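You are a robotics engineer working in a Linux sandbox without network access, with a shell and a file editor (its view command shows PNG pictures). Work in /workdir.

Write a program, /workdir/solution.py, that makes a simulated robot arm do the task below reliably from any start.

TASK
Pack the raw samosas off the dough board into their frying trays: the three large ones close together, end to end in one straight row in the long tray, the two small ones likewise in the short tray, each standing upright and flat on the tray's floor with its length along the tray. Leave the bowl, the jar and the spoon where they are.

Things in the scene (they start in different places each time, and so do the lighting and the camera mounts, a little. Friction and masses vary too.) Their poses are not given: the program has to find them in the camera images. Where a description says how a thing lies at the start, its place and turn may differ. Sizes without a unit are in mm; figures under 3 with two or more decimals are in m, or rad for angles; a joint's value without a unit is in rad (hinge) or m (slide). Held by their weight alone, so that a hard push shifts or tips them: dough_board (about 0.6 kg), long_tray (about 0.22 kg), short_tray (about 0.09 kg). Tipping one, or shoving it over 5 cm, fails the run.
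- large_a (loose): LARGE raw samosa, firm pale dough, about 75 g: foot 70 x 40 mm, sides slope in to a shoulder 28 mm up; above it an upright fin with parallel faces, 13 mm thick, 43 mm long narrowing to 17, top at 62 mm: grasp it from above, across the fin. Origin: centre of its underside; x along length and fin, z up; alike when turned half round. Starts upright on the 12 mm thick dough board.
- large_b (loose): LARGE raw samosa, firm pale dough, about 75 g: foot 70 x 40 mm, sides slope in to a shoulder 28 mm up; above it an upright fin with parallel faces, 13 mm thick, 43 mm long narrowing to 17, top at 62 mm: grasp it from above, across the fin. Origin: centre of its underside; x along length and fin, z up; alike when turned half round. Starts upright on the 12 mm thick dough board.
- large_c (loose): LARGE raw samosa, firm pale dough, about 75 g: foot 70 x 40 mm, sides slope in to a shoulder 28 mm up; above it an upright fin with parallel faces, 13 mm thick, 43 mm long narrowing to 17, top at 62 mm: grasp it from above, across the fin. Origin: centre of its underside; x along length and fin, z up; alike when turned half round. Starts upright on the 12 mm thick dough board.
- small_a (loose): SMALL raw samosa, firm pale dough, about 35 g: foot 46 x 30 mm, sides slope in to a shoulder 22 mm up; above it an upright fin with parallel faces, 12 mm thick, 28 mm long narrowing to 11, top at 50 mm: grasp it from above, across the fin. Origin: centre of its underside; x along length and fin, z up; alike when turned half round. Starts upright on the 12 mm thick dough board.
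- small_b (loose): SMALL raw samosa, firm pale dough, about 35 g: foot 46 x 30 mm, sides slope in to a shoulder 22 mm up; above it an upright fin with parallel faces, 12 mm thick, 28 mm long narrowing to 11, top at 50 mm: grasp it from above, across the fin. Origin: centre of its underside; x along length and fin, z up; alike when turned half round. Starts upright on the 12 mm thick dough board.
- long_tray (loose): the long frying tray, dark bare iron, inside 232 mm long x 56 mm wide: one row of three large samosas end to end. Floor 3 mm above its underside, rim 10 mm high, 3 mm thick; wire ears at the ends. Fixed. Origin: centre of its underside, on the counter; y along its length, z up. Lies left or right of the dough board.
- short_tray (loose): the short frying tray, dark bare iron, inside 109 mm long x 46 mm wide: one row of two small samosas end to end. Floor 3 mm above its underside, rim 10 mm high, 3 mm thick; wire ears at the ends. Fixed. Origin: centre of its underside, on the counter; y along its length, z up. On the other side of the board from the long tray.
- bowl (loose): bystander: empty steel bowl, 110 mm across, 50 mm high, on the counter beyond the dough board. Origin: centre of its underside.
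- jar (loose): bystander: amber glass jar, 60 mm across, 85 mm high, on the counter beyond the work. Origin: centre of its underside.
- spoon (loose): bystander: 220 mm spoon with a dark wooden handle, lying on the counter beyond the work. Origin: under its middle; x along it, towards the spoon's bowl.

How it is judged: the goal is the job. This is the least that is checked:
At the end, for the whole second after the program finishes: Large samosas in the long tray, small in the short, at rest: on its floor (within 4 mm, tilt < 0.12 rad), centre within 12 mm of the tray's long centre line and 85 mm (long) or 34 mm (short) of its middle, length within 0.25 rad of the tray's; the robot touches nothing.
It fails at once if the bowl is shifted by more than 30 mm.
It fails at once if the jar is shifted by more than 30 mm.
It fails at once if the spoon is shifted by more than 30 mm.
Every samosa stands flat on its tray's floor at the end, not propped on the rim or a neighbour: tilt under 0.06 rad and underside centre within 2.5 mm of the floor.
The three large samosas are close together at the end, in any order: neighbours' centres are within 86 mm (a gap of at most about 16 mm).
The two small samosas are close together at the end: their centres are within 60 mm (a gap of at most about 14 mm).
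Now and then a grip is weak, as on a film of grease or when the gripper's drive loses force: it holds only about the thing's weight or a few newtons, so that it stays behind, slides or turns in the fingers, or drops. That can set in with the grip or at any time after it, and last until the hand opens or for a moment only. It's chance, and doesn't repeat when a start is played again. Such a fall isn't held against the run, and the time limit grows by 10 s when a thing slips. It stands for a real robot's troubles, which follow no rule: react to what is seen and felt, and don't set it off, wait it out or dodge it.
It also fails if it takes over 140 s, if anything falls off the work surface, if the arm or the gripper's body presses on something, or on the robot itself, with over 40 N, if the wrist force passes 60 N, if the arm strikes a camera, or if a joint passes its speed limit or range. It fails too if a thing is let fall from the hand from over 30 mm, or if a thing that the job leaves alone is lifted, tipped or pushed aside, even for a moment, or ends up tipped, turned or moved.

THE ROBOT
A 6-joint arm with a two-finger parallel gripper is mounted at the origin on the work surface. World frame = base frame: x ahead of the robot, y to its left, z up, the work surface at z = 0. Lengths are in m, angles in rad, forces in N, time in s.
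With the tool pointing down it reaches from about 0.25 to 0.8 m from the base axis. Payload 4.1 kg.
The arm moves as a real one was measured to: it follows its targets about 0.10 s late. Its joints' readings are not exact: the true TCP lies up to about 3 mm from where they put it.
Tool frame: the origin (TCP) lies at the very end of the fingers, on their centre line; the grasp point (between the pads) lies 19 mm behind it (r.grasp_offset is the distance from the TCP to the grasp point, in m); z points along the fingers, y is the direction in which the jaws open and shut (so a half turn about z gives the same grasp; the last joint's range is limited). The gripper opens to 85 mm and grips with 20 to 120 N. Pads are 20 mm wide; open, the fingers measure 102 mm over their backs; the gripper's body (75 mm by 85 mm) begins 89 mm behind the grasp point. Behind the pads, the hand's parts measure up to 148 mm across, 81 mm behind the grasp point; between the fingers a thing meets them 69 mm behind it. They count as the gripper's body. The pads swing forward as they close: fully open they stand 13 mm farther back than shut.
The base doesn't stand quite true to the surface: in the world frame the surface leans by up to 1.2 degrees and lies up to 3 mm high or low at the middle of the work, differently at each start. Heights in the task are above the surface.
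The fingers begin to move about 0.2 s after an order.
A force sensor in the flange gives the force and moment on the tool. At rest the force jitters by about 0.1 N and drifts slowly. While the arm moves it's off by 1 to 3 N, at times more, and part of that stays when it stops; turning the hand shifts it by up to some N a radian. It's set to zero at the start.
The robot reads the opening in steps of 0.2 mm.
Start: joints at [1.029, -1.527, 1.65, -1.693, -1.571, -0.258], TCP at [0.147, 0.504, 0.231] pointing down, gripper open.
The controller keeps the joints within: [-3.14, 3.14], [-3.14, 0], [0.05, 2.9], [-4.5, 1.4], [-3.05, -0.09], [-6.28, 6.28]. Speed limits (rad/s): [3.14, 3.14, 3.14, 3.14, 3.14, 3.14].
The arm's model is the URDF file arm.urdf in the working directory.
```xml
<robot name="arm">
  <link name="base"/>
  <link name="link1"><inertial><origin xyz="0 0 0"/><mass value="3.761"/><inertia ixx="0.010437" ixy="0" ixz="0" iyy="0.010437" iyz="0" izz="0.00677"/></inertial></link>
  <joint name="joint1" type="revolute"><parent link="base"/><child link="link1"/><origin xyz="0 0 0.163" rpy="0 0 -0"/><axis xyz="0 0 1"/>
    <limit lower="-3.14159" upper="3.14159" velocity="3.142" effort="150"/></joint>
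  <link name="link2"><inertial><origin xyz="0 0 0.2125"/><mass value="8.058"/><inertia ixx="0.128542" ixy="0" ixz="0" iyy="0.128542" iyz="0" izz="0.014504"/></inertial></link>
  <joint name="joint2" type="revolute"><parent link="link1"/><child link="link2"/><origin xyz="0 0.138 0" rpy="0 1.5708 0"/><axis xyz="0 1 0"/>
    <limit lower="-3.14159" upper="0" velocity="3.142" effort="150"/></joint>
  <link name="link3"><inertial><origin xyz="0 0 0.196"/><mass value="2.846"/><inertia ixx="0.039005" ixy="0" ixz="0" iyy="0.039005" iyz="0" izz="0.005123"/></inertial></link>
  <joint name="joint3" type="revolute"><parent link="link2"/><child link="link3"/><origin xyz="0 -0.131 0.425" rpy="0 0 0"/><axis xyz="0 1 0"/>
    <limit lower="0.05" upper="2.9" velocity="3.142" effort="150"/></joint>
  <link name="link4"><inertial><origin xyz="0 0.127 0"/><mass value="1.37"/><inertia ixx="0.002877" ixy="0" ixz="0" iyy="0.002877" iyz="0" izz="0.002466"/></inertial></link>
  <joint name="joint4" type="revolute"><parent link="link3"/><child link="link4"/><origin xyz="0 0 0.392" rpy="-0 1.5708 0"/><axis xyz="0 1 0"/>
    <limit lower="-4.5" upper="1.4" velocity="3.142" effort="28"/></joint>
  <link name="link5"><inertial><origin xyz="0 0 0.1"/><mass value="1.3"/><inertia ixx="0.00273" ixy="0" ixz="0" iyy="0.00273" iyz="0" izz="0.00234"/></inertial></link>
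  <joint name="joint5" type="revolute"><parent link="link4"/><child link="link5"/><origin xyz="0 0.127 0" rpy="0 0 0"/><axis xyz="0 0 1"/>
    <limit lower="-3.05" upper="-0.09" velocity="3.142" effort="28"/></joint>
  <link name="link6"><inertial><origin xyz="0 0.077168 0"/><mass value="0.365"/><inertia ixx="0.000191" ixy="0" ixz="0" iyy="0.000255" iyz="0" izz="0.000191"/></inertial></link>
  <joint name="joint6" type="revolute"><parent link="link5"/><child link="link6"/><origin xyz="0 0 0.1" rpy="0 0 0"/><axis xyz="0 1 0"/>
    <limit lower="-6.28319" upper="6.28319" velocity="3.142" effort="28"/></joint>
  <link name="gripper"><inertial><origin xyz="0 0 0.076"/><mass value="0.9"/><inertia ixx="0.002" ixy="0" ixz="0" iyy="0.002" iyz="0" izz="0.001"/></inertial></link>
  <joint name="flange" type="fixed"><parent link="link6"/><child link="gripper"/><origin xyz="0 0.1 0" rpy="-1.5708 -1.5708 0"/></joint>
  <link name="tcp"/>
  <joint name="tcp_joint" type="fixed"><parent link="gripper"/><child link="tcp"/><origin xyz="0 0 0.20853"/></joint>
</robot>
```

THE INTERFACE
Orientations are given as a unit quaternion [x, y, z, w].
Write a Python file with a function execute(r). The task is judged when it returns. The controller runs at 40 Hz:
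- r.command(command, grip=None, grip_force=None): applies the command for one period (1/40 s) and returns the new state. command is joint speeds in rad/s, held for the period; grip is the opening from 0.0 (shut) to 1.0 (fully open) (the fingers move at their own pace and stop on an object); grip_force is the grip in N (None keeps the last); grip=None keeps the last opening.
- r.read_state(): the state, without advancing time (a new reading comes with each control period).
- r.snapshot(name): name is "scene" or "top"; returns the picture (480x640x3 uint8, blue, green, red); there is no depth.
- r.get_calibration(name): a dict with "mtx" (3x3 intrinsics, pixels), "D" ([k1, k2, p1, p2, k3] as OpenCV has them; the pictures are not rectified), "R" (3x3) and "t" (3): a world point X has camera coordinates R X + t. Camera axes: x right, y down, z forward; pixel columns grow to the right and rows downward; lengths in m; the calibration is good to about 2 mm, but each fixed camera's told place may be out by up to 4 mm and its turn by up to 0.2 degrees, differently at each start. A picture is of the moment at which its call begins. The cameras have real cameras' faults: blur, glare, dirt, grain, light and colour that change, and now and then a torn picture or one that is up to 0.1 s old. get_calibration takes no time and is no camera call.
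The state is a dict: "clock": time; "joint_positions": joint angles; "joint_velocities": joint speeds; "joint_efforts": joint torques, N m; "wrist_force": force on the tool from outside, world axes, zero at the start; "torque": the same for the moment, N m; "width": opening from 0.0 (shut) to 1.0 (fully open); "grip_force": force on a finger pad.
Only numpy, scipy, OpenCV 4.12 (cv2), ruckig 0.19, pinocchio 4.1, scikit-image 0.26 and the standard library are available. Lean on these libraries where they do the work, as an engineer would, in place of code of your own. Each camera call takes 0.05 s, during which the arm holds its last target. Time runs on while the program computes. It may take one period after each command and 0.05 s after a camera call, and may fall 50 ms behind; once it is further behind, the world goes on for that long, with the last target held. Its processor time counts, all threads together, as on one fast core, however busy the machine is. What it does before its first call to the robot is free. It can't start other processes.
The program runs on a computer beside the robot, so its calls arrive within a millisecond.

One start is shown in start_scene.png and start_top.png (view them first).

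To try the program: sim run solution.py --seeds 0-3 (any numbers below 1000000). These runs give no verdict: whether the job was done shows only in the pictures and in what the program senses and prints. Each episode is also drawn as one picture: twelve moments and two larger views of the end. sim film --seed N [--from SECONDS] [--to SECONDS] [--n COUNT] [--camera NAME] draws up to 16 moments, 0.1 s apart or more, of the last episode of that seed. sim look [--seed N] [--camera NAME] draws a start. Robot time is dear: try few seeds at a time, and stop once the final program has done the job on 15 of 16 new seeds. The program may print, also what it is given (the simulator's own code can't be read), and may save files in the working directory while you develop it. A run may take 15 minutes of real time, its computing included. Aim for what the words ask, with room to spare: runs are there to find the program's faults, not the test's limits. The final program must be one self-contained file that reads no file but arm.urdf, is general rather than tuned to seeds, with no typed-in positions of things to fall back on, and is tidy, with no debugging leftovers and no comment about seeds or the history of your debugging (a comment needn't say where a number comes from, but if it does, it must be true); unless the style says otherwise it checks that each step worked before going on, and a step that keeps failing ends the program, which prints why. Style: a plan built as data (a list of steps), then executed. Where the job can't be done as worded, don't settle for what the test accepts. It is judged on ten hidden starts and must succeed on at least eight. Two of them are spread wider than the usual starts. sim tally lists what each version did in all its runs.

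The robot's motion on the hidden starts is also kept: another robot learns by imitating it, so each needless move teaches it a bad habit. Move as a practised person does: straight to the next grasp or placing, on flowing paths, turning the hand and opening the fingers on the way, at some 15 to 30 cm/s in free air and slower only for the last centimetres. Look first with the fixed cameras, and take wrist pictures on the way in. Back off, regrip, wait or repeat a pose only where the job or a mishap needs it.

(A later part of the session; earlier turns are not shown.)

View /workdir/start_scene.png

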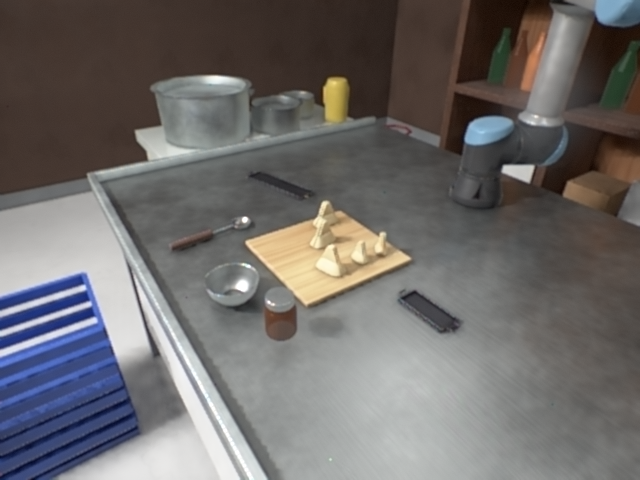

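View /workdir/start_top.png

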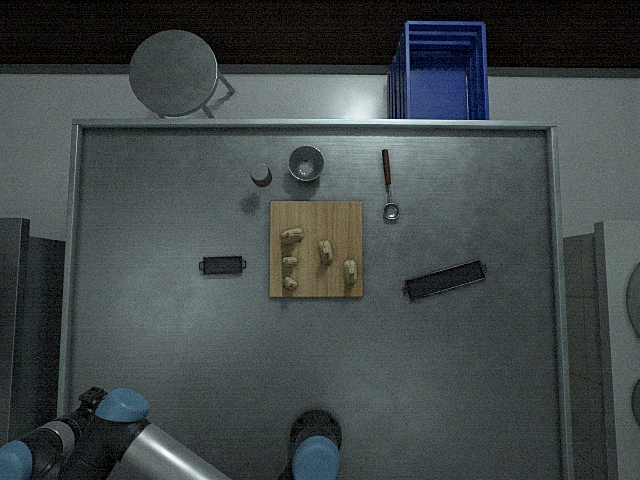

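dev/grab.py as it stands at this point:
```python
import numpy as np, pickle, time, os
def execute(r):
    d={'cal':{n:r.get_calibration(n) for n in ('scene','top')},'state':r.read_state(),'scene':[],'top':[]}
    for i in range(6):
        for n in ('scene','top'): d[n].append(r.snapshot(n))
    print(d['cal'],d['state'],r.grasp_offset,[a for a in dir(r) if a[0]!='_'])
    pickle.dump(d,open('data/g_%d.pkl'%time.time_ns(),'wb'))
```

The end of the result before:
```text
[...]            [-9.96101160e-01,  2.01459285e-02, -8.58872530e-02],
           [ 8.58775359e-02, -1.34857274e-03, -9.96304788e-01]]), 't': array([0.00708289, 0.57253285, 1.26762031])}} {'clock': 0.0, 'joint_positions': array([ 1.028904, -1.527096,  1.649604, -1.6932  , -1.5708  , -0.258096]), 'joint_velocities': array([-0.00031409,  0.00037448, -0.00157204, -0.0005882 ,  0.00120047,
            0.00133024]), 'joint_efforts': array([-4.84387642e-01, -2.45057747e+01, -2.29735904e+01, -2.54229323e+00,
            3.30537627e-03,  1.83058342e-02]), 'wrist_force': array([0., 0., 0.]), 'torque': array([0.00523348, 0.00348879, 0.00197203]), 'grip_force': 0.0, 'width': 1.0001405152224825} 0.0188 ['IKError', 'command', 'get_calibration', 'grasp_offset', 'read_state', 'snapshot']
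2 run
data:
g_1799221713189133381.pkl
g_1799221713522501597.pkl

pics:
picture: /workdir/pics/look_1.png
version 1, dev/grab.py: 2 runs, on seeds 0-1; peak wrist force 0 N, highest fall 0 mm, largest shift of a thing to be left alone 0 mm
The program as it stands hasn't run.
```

```bash
cd /workdir; for s in 3 4 5 6 7 8 9 10; do sim look --seed $s --camera top; done; python -c "
import cv2,glob,pickle,numpy as np
for f in sorted(glob.glob('pics/*')): print(f,cv2.imread(f).shape)
rows=[]
for f in sorted(glob.glob('data/g_*')):
    d=pickle.load(open(f,'rb'))
    a=np.mean(d['top'],0).astype(np.uint8);b=np.mean(d['scene'],0).astype(np.uint8)
    rows.append(np.hstack([cv2.resize(a[140:340,170:510],None,fx=3,fy=3,interpolation=cv2.INTER_CUBIC),cv2.resize(b[150:350,200:500],None,fx=3,fy=3,interpolation=cv2.INTER_CUBIC)]))
cv2.imwrite('data/v.png',np.vstack(rows))
"
```

View /workdir/data/v.png

View /workdir/pics/look_1.png

```text
picture: /workdir/pics/look_2.png
picture: /workdir/pics/look_3.png
picture: /workdir/pics/look_4.png
picture: /workdir/pics/look_5.png
picture: /workdir/pics/look_6.png
picture: /workdir/pics/look_7.png
picture: /workdir/pics/look_8.png
picture: /workdir/pics/look_9.png
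pics/look_1.png (480, 640, 3)
pics/look_2.png (480, 640, 3)
pics/look_3.png (480, 640, 3)
pics/look_4.png (480, 640, 3)
pics/look_5.png (480, 640, 3)
pics/look_6.png (480, 640, 3)
pics/look_7.png (480, 640, 3)
pics/look_8.png (480, 640, 3)
pics/look_9.png (480, 640, 3)
```

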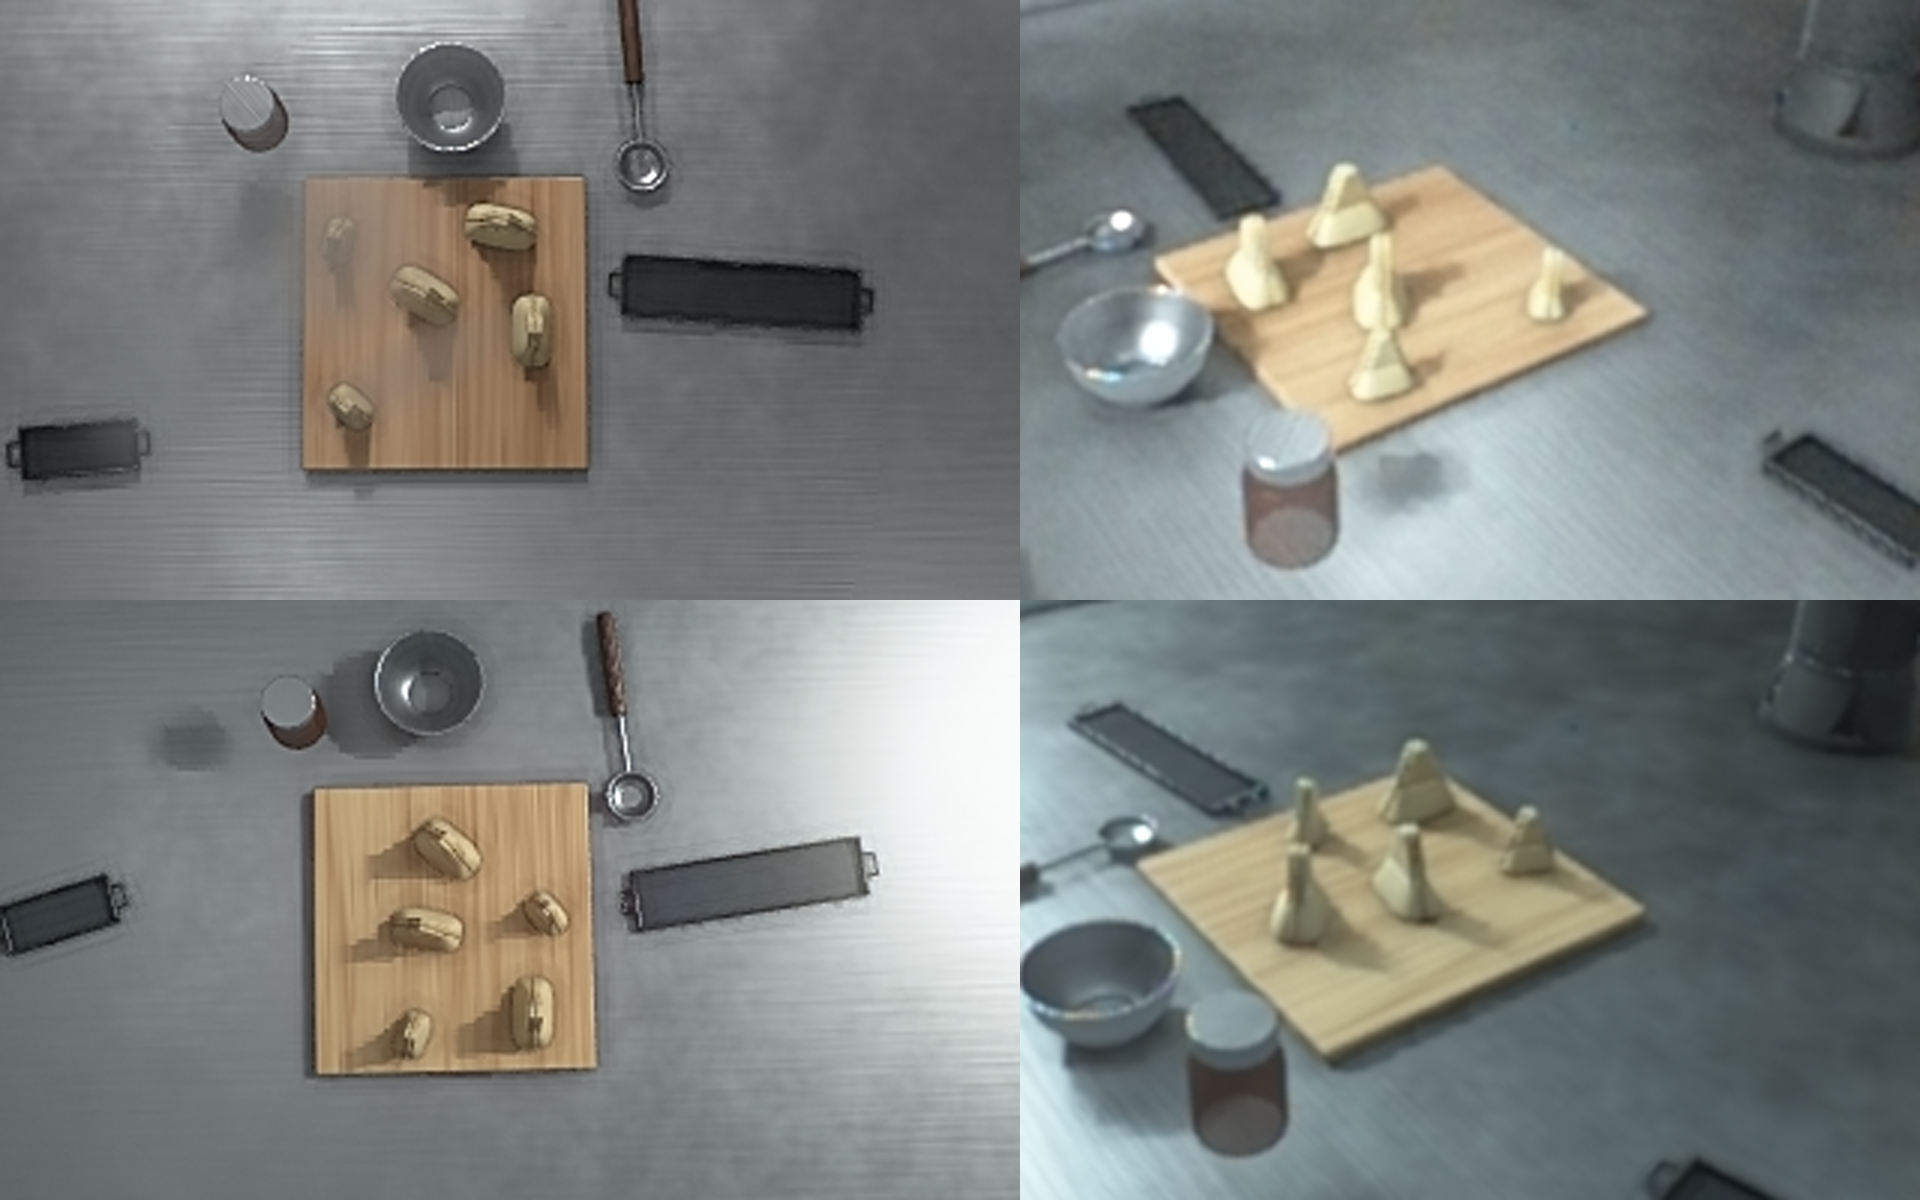

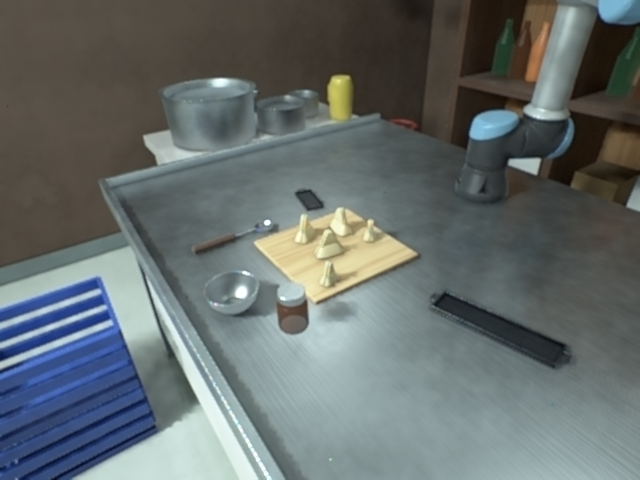

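```bash
cd /workdir; sed -i '/print(/d' dev/grab.py; sim run dev/grab.py --seeds 2-23 | tail -3; python -c "
import cv2,glob,pickle,numpy as np
T=[];S=[]
for i,f in enumerate(sorted(glob.glob('data/g_*'))):
    d=pickle.load(open(f,'rb'))
    a=np.mean(d['top'],0).astype(np.uint8);b=np.mean(d['scene'],0).astype(np.uint8)
    T.append(cv2.putText(cv2.resize(a[130:350,110:530],None,fx=1.15,fy=1.15),str(i),(5,20),0,.7,(0,0,255),2));S.append(cv2.resize(b[140:400,160:600],None,fx=1.1,fy=1.1))
cv2.imwrite('data/v.png',np.vstack([np.hstack(T[i:i+4]) for i in range(0,24,4)]))
cv2.imwrite('data/v2.png',np.vstack([np.hstack(S[i:i+4]) for i in range(0,24,4)]))
"
```

View /workdir/data/v.png

View /workdir/data/v2.png

```text
seed 23: ran (1.9 s)
  peaks (forces smoothed over 0.04 s; joint_speed as a share of its limit): {'wrist_N': 0.02, 'joint_speed': 0.0}
22 run
```

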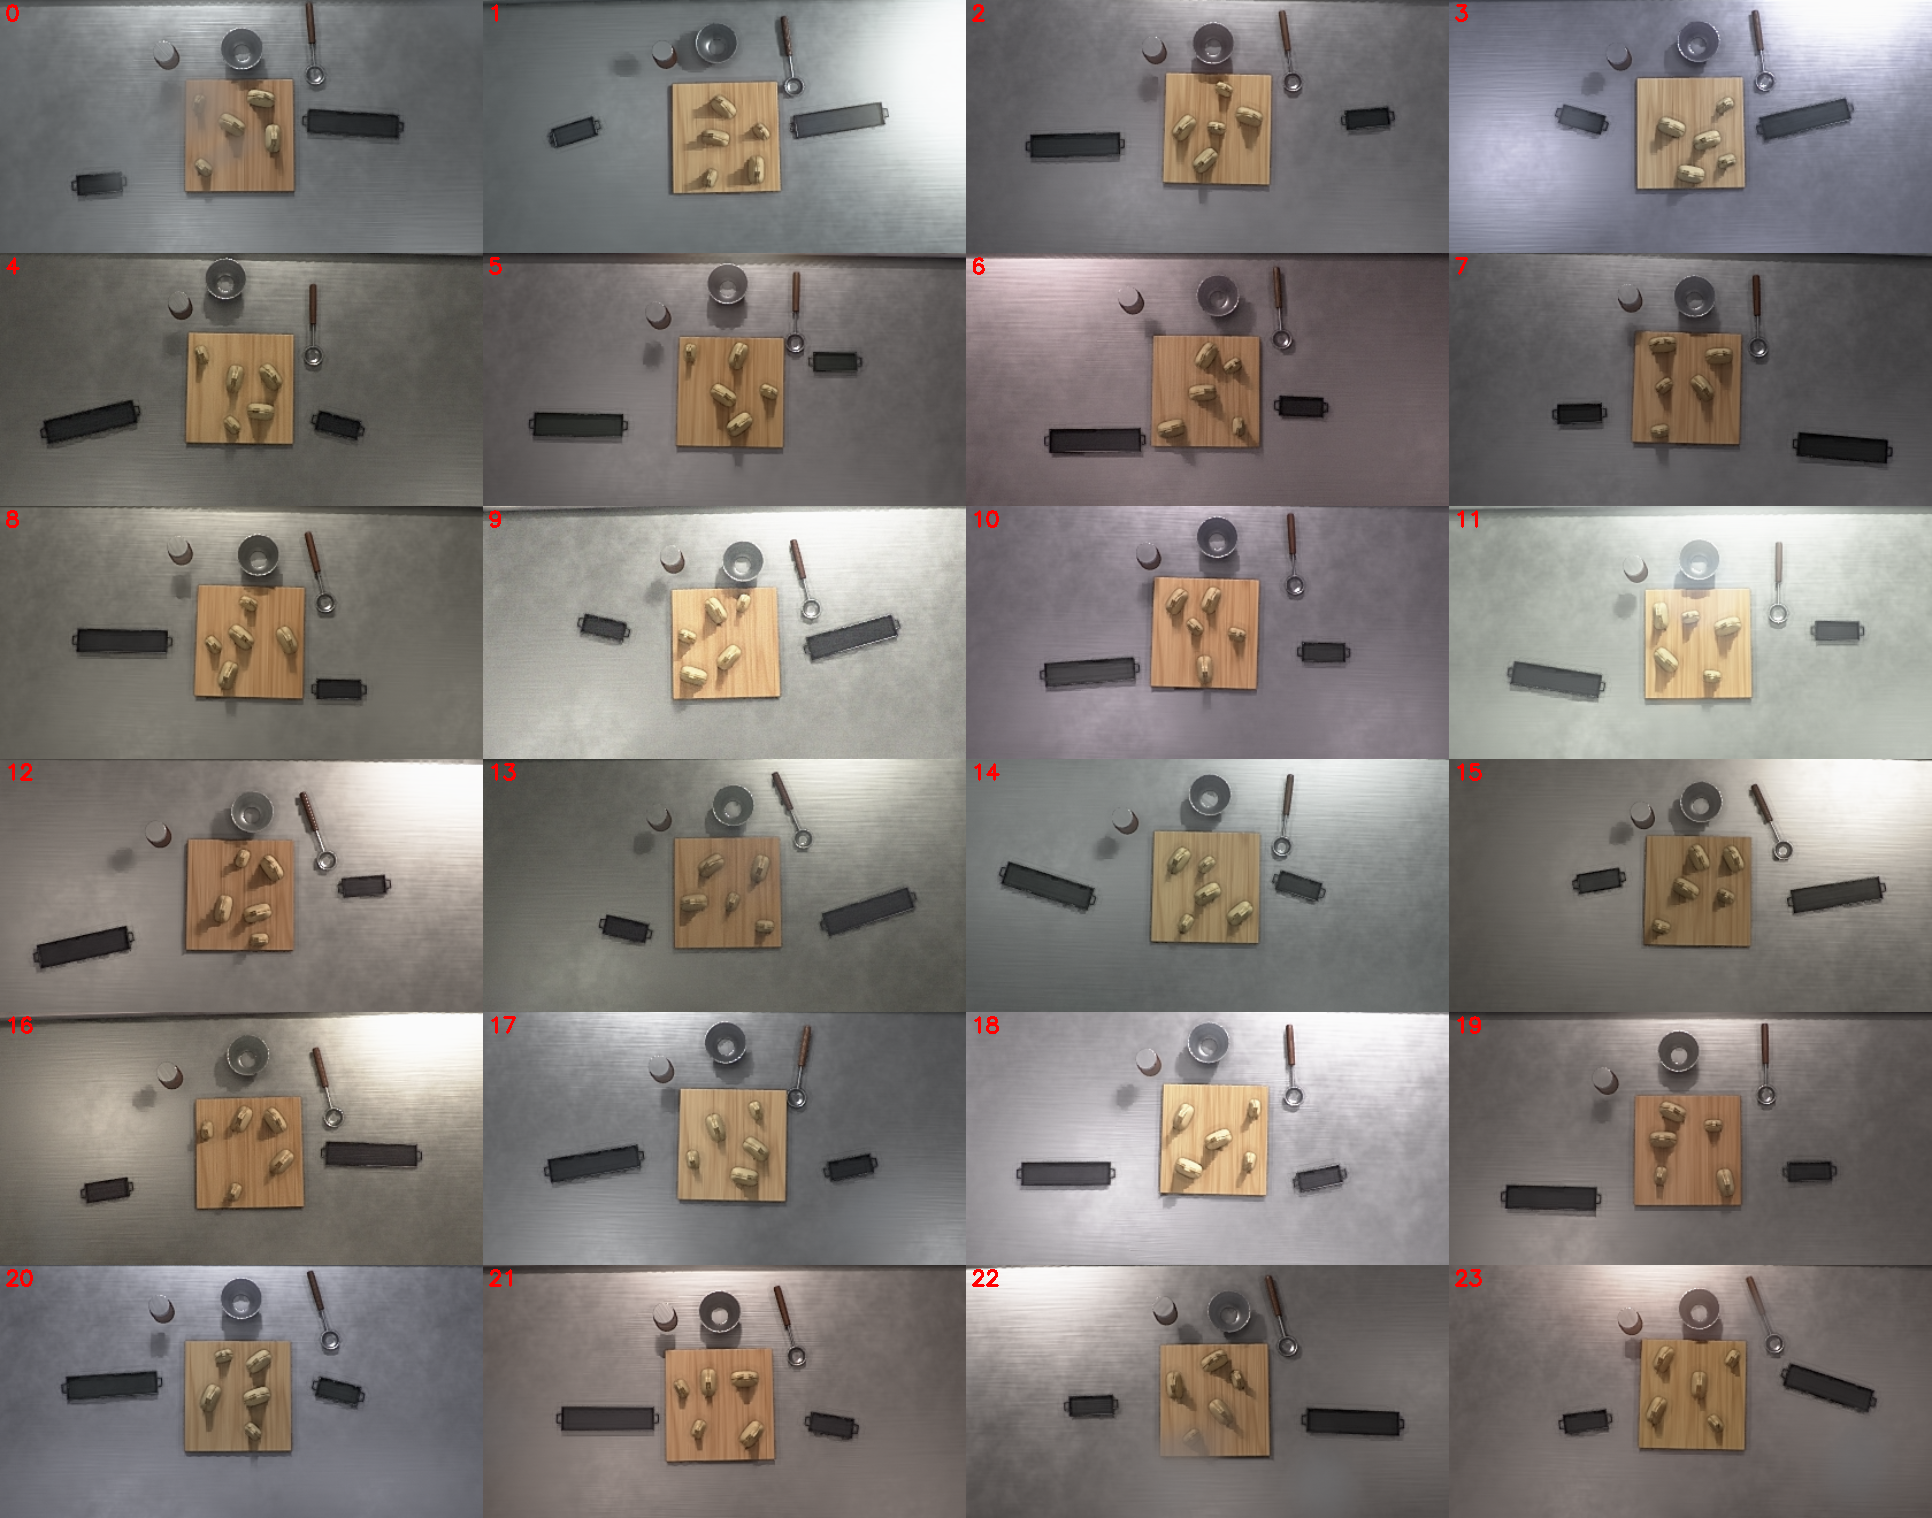

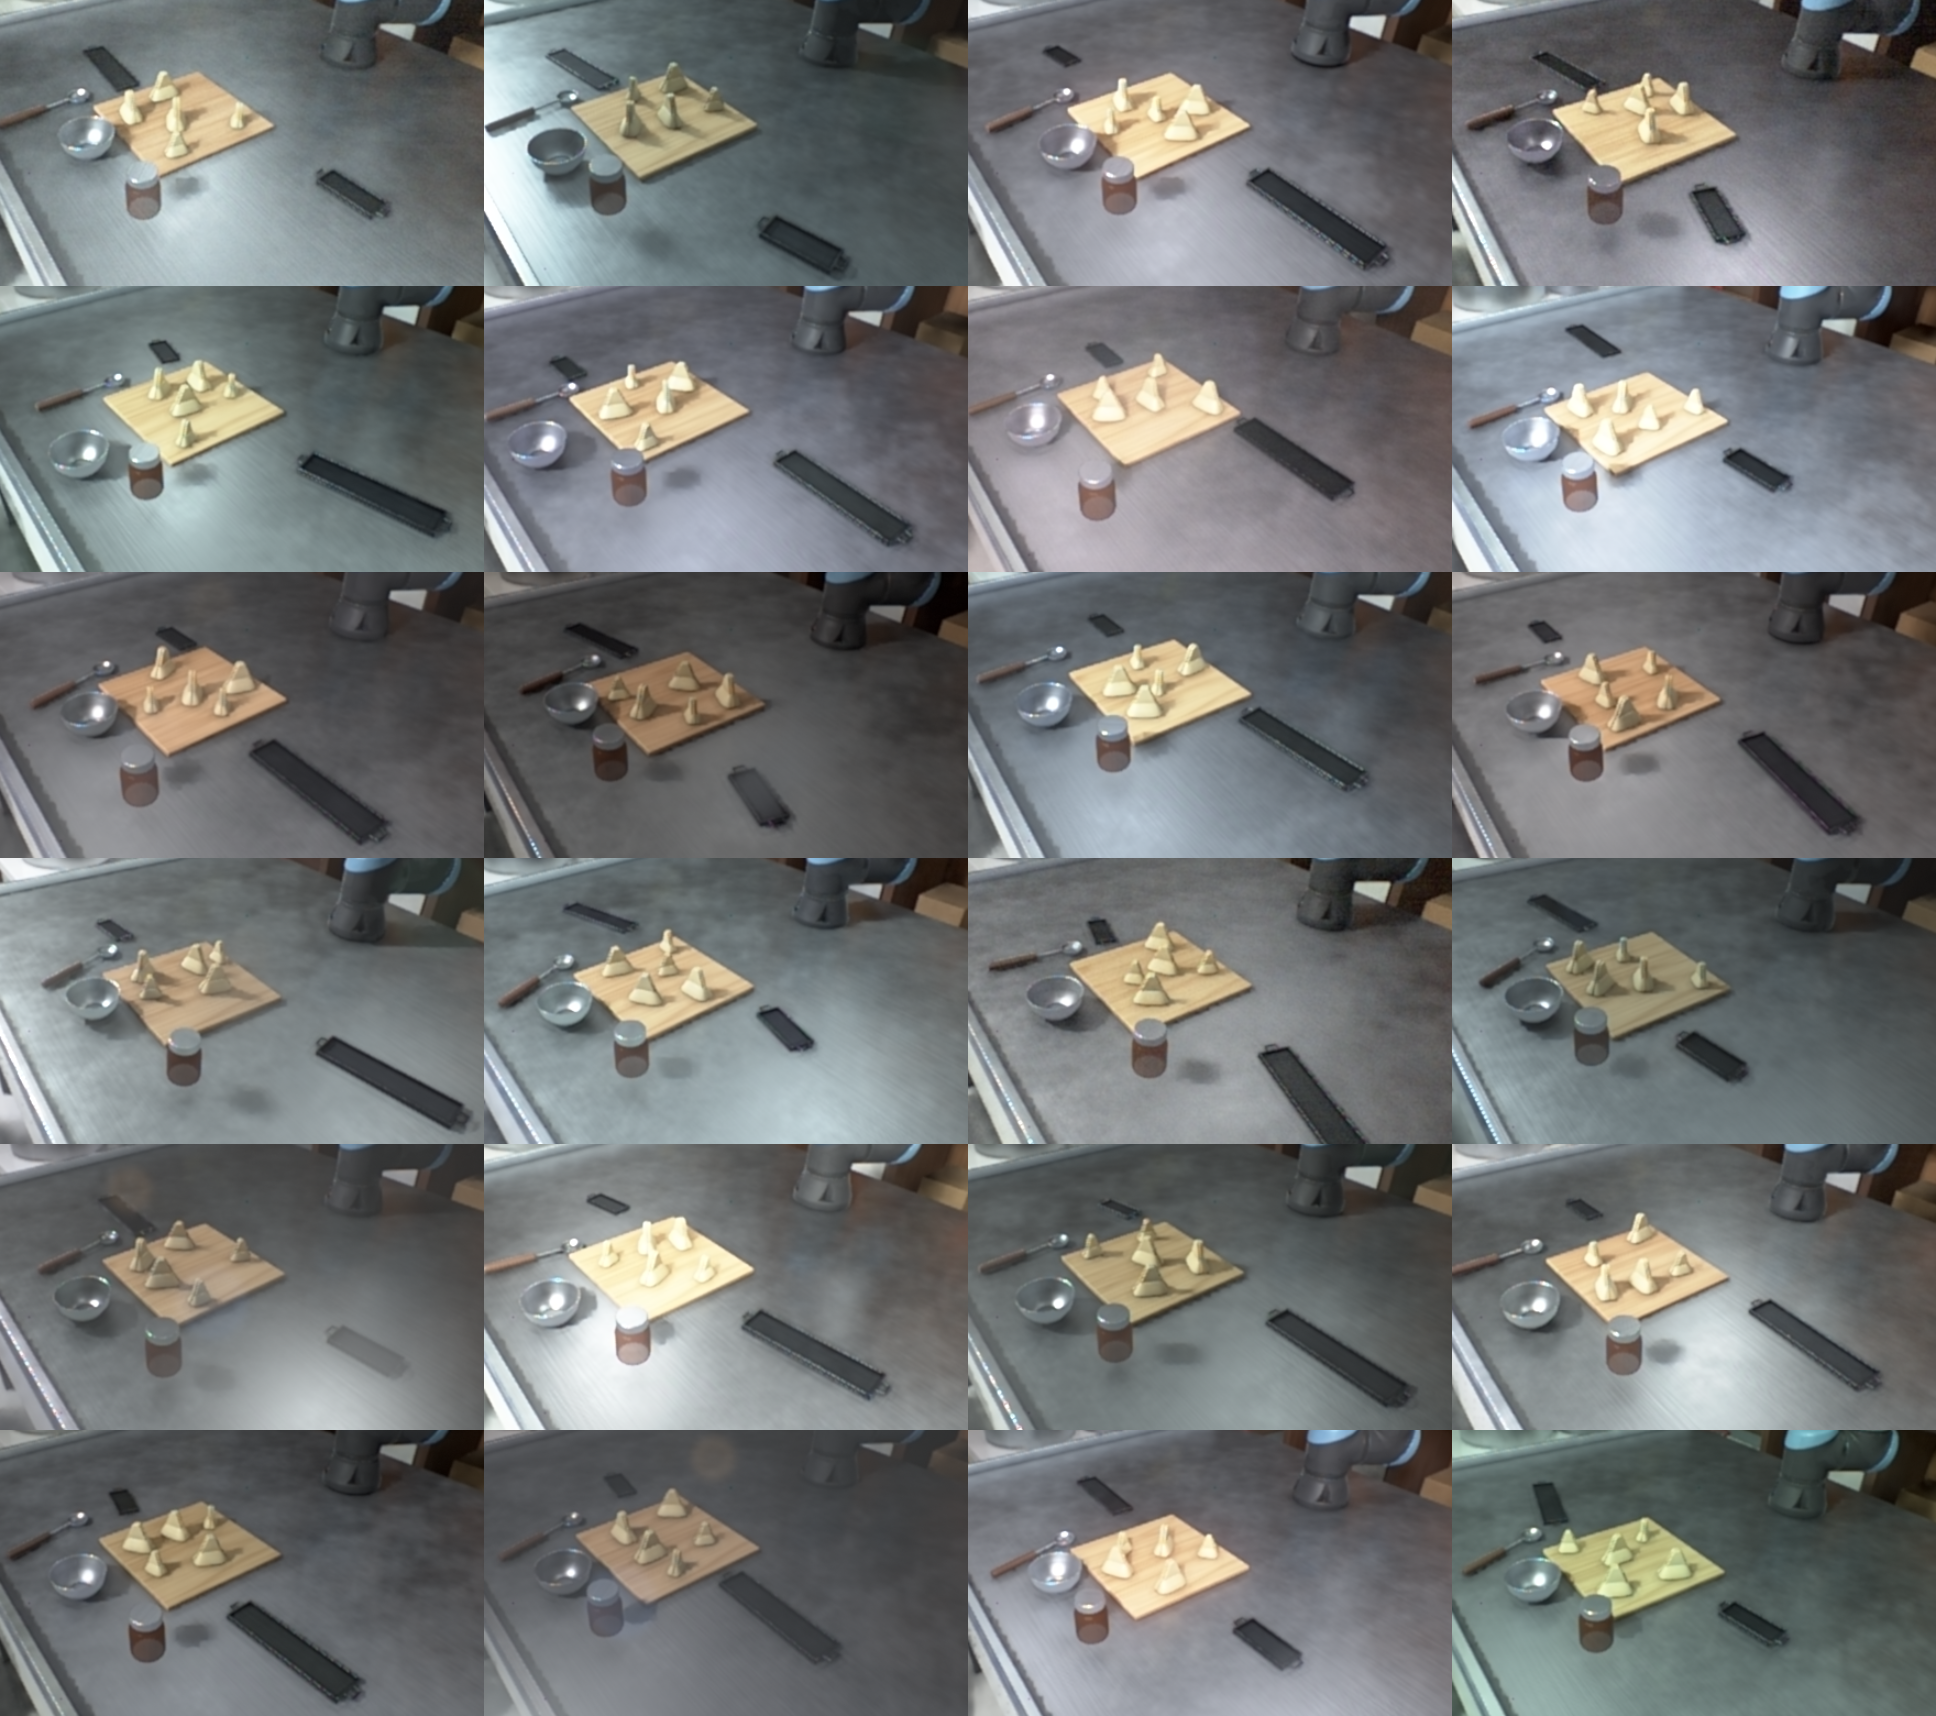

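```bash
cd /workdir; cat > dev/common.py <<'E'
import cv2,glob,pickle,numpy as np
D=[pickle.load(open(f,'rb')) for f in sorted(glob.glob('/workdir/data/g_*'))]
def nrm(a):
    lo,hi=np.percentile(a,[1,99]);return cv2.cvtColor(np.clip((a-lo)/(hi-lo)*255,0,255).astype(np.uint8),cv2.COLOR_GRAY2BGR)
E
cd dev; python -c "
from common import *
rows=[]
for i in [0,4,11,13,14,22]:
    a=np.mean(D[i]['top'],0).astype(np.float32)[190:305,260:380]
    l=np.log(a+5)
    up=lambda x:cv2.resize(x,None,fx=3.3,fy=3.3,interpolation=cv2.INTER_CUBIC)
    c=lambda x:np.clip(x,*np.percentile(x[15:-15,20:-20],[.5,99.5]))
    rows.append(np.hstack([up(a.astype(np.uint8)),up(D[i]['top'][0][190:305,260:380]),up(nrm(c(l[...,1]-l[...,2]))),up(nrm(c(l[...,0]-l[...,2]))),up(nrm(c(l[...,1]-.6*l[...,2]-.4*l[...,0])))]))
cv2.imwrite('../data/v.png',np.vstack(rows))
a=np.mean(D[2]['top'],0).astype(np.uint8)[190:305,260:380]
b=np.mean(D[13]['scene'],0).astype(np.uint8)[200:315,270:390]
cv2.imwrite('../data/v2.png',cv2.resize(np.hstack([a,b]),None,fx=8,fy=8,interpolation=cv2.INTER_CUBIC))
for d in D:
  for n in ('top','scene'):
    x=np.array(d[n],float);m=np.median(x,0);print(n,np.abs(x-m).mean((1,2,3)).round(1),x.mean((1,2,3)).round(0),end=' ')
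  print()
"
```

View /workdir/data/v.png

View /workdir/data/v2.png

```text
top [ 2.7  2.1  4.4 14.3  2.7  6.5] [110. 115. 117. 127. 110. 106.] scene [6.  7.5 8.6 8.4 7.4 6. ] [120. 120. 118. 118. 119. 120.] 
top [4.3 2.1 0.9 0.9 0.9 0.9] [100. 102. 105. 105. 105. 105.] scene [1.3 1.7 2.  2.  1.7 1.4] [96. 97. 98. 96. 97. 97.] 
top [1.3 1.3 6.2 1.3 1.3 1.3] [102. 102.  96. 102. 102. 102.] scene [1.5 1.4 1.9 2.1 2.8 1.4] [116. 115. 116. 114. 112. 115.] 
top [1.3 9.6 4.3 0.8 1.3 3.3] [128. 117. 122. 126. 128. 130.] scene [4.  4.  4.9 4.2 4.1 4.2] [102. 102.  99. 103. 102. 103.] 
top [7.7 3.4 3.5 7.3 6.4 8.8] [107.  99. 101. 106.  94.  91.] scene [2.  1.6 1.7 1.6 1.4 1.4] [106. 109. 109. 108. 108. 107.] 
top [ 3.   3.3  6.1  3.4  3.  10.2] [101. 100. 107. 101. 102.  91.] scene [2.9 3.8 4.5 4.4 4.  3. ] [115. 115. 114. 114. 112. 115.] 
top [4.5 4.7 4.7 4.7 4.4 3.9] [83. 83. 88. 88. 88. 84.] scene [1.6 1.6 1.8 1.6 2.3 2.3] [115. 115. 116. 115. 114. 117.] 
top [ 4.2  4.3  3.8  3.8  4.1 10.4] [75. 77. 75. 76. 75. 64.] scene [1.8 0.7 0.8 0.4 0.4 0.4] [142. 140. 141. 140. 140. 140.] 
top [0.8 1.6 0.9 2.7 5.1 0.9] [106. 107. 106. 103. 111. 106.] scene [0.6 0.6 0.9 0.8 2.5 0.6] [90. 90. 89. 90. 92. 90.] 
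top [ 7.8 30.7  6.6  7.2 11.6 13.5] [160. 135. 170. 161. 177. 179.] scene [0.7 1.  1.2 0.7 0.7 0.7] [74. 74. 75. 74. 74. 74.] 
top [11.8  1.2  1.2  2.4  1.2  1.2] [125. 113. 113. 111. 113. 113.] scene [0.7 0.7 0.7 2.  0.7 1.4] [105. 105. 105. 106. 105. 103.] 
top [14.  15.3 17.6 17.3 15.1 15.2] [169. 170. 169. 166. 163. 152.] scene [0.6 0.5 0.9 1.1 0.5 0.5] [94. 93. 93. 94. 93. 93.] 
top [9.9 1.2 5.3 1.2 1.2 8.9] [103. 112. 118. 112. 112. 122.] scene [0.7 0.7 0.8 1.1 1.5 0.8] [115. 115. 115. 114. 113. 115.] 
top [ 3.8 13.3  3.8  3.8  4.5  3.8] [83. 98. 83. 83. 88. 83.] scene [0.8 0.8 0.8 0.8 0.8 0.8] [114. 114. 114. 114. 114. 114.] 
top [ 7.  10.1 11.7 13.1  9.3  6.8] [106. 109. 104.  94. 105. 105.] scene [ 8.3 10.3 12.3 12.2 10.2  8.4] [101. 103. 105. 107. 105. 104.] 
top [2.1 1.  1.  1.  4.8 1. ] [99. 97. 97. 96. 92. 96.] scene [1.  1.5 1.7 2.1 1.2 1. ] [94. 95. 93. 92. 94. 94.] 
top [6.4 3.3 3.3 3.3 3.3 3.3] [113. 106. 107. 106. 106. 106.] scene [0.9 1.3 1.8 1.2 1.  0.9] [100. 102. 102. 100. 100. 100.] 
top [4.2 4.4 2.6 3.3 3.9 6.4] [115. 123. 118. 116. 115. 125.] scene [1.5 2.  1.7 1.7 1.5 1.8] [138. 136. 139. 137. 138. 139.] 
top [1.3 1.8 1.3 2.7 1.3 1.3] [148. 150. 148. 151. 148. 148.] scene [3.6 4.8 5.7 5.5 4.8 3.6] [92. 94. 94. 92. 94. 93.] 
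top [13.5  3.6  0.9  0.9  0.9  0.9] [114. 104. 100. 100. 100. 100.] scene [1.1 1.7 1.3 1.1 1.1 1.9] [114. 115. 113. 114. 114. 112.] 
top [13.3 15.2 19.1 18.7 15.3 12.2] [117. 110. 110. 108. 107. 109.] scene [2.  0.6 0.6 0.8 0.6 0.6] [83. 85. 85. 84. 85. 85.] 
top [3.6 0.9 0.9 6.9 6.7 2.7] [87. 91. 91. 98. 84. 93.] scene [0.5 0.5 0.6 0.5 0.5 0.7] [89. 89. 88. 89. 89. 89.] 
top [ 8.2  9.6 12.4 12.3 10.   8.1] [104.  99. 103. 101.  98. 102.] scene [0.4 0.4 1.4 0.7 0.4 1.3] [118. 118. 119. 117. 118. 119.] 
top [0.8 4.2 0.8 0.8 0.8 0.8] [92. 96. 92. 91. 92. 92.] scene [0.9 1.  1.2 1.1 1.  0.9] [100. 100.  99. 100. 100. 100.]
```

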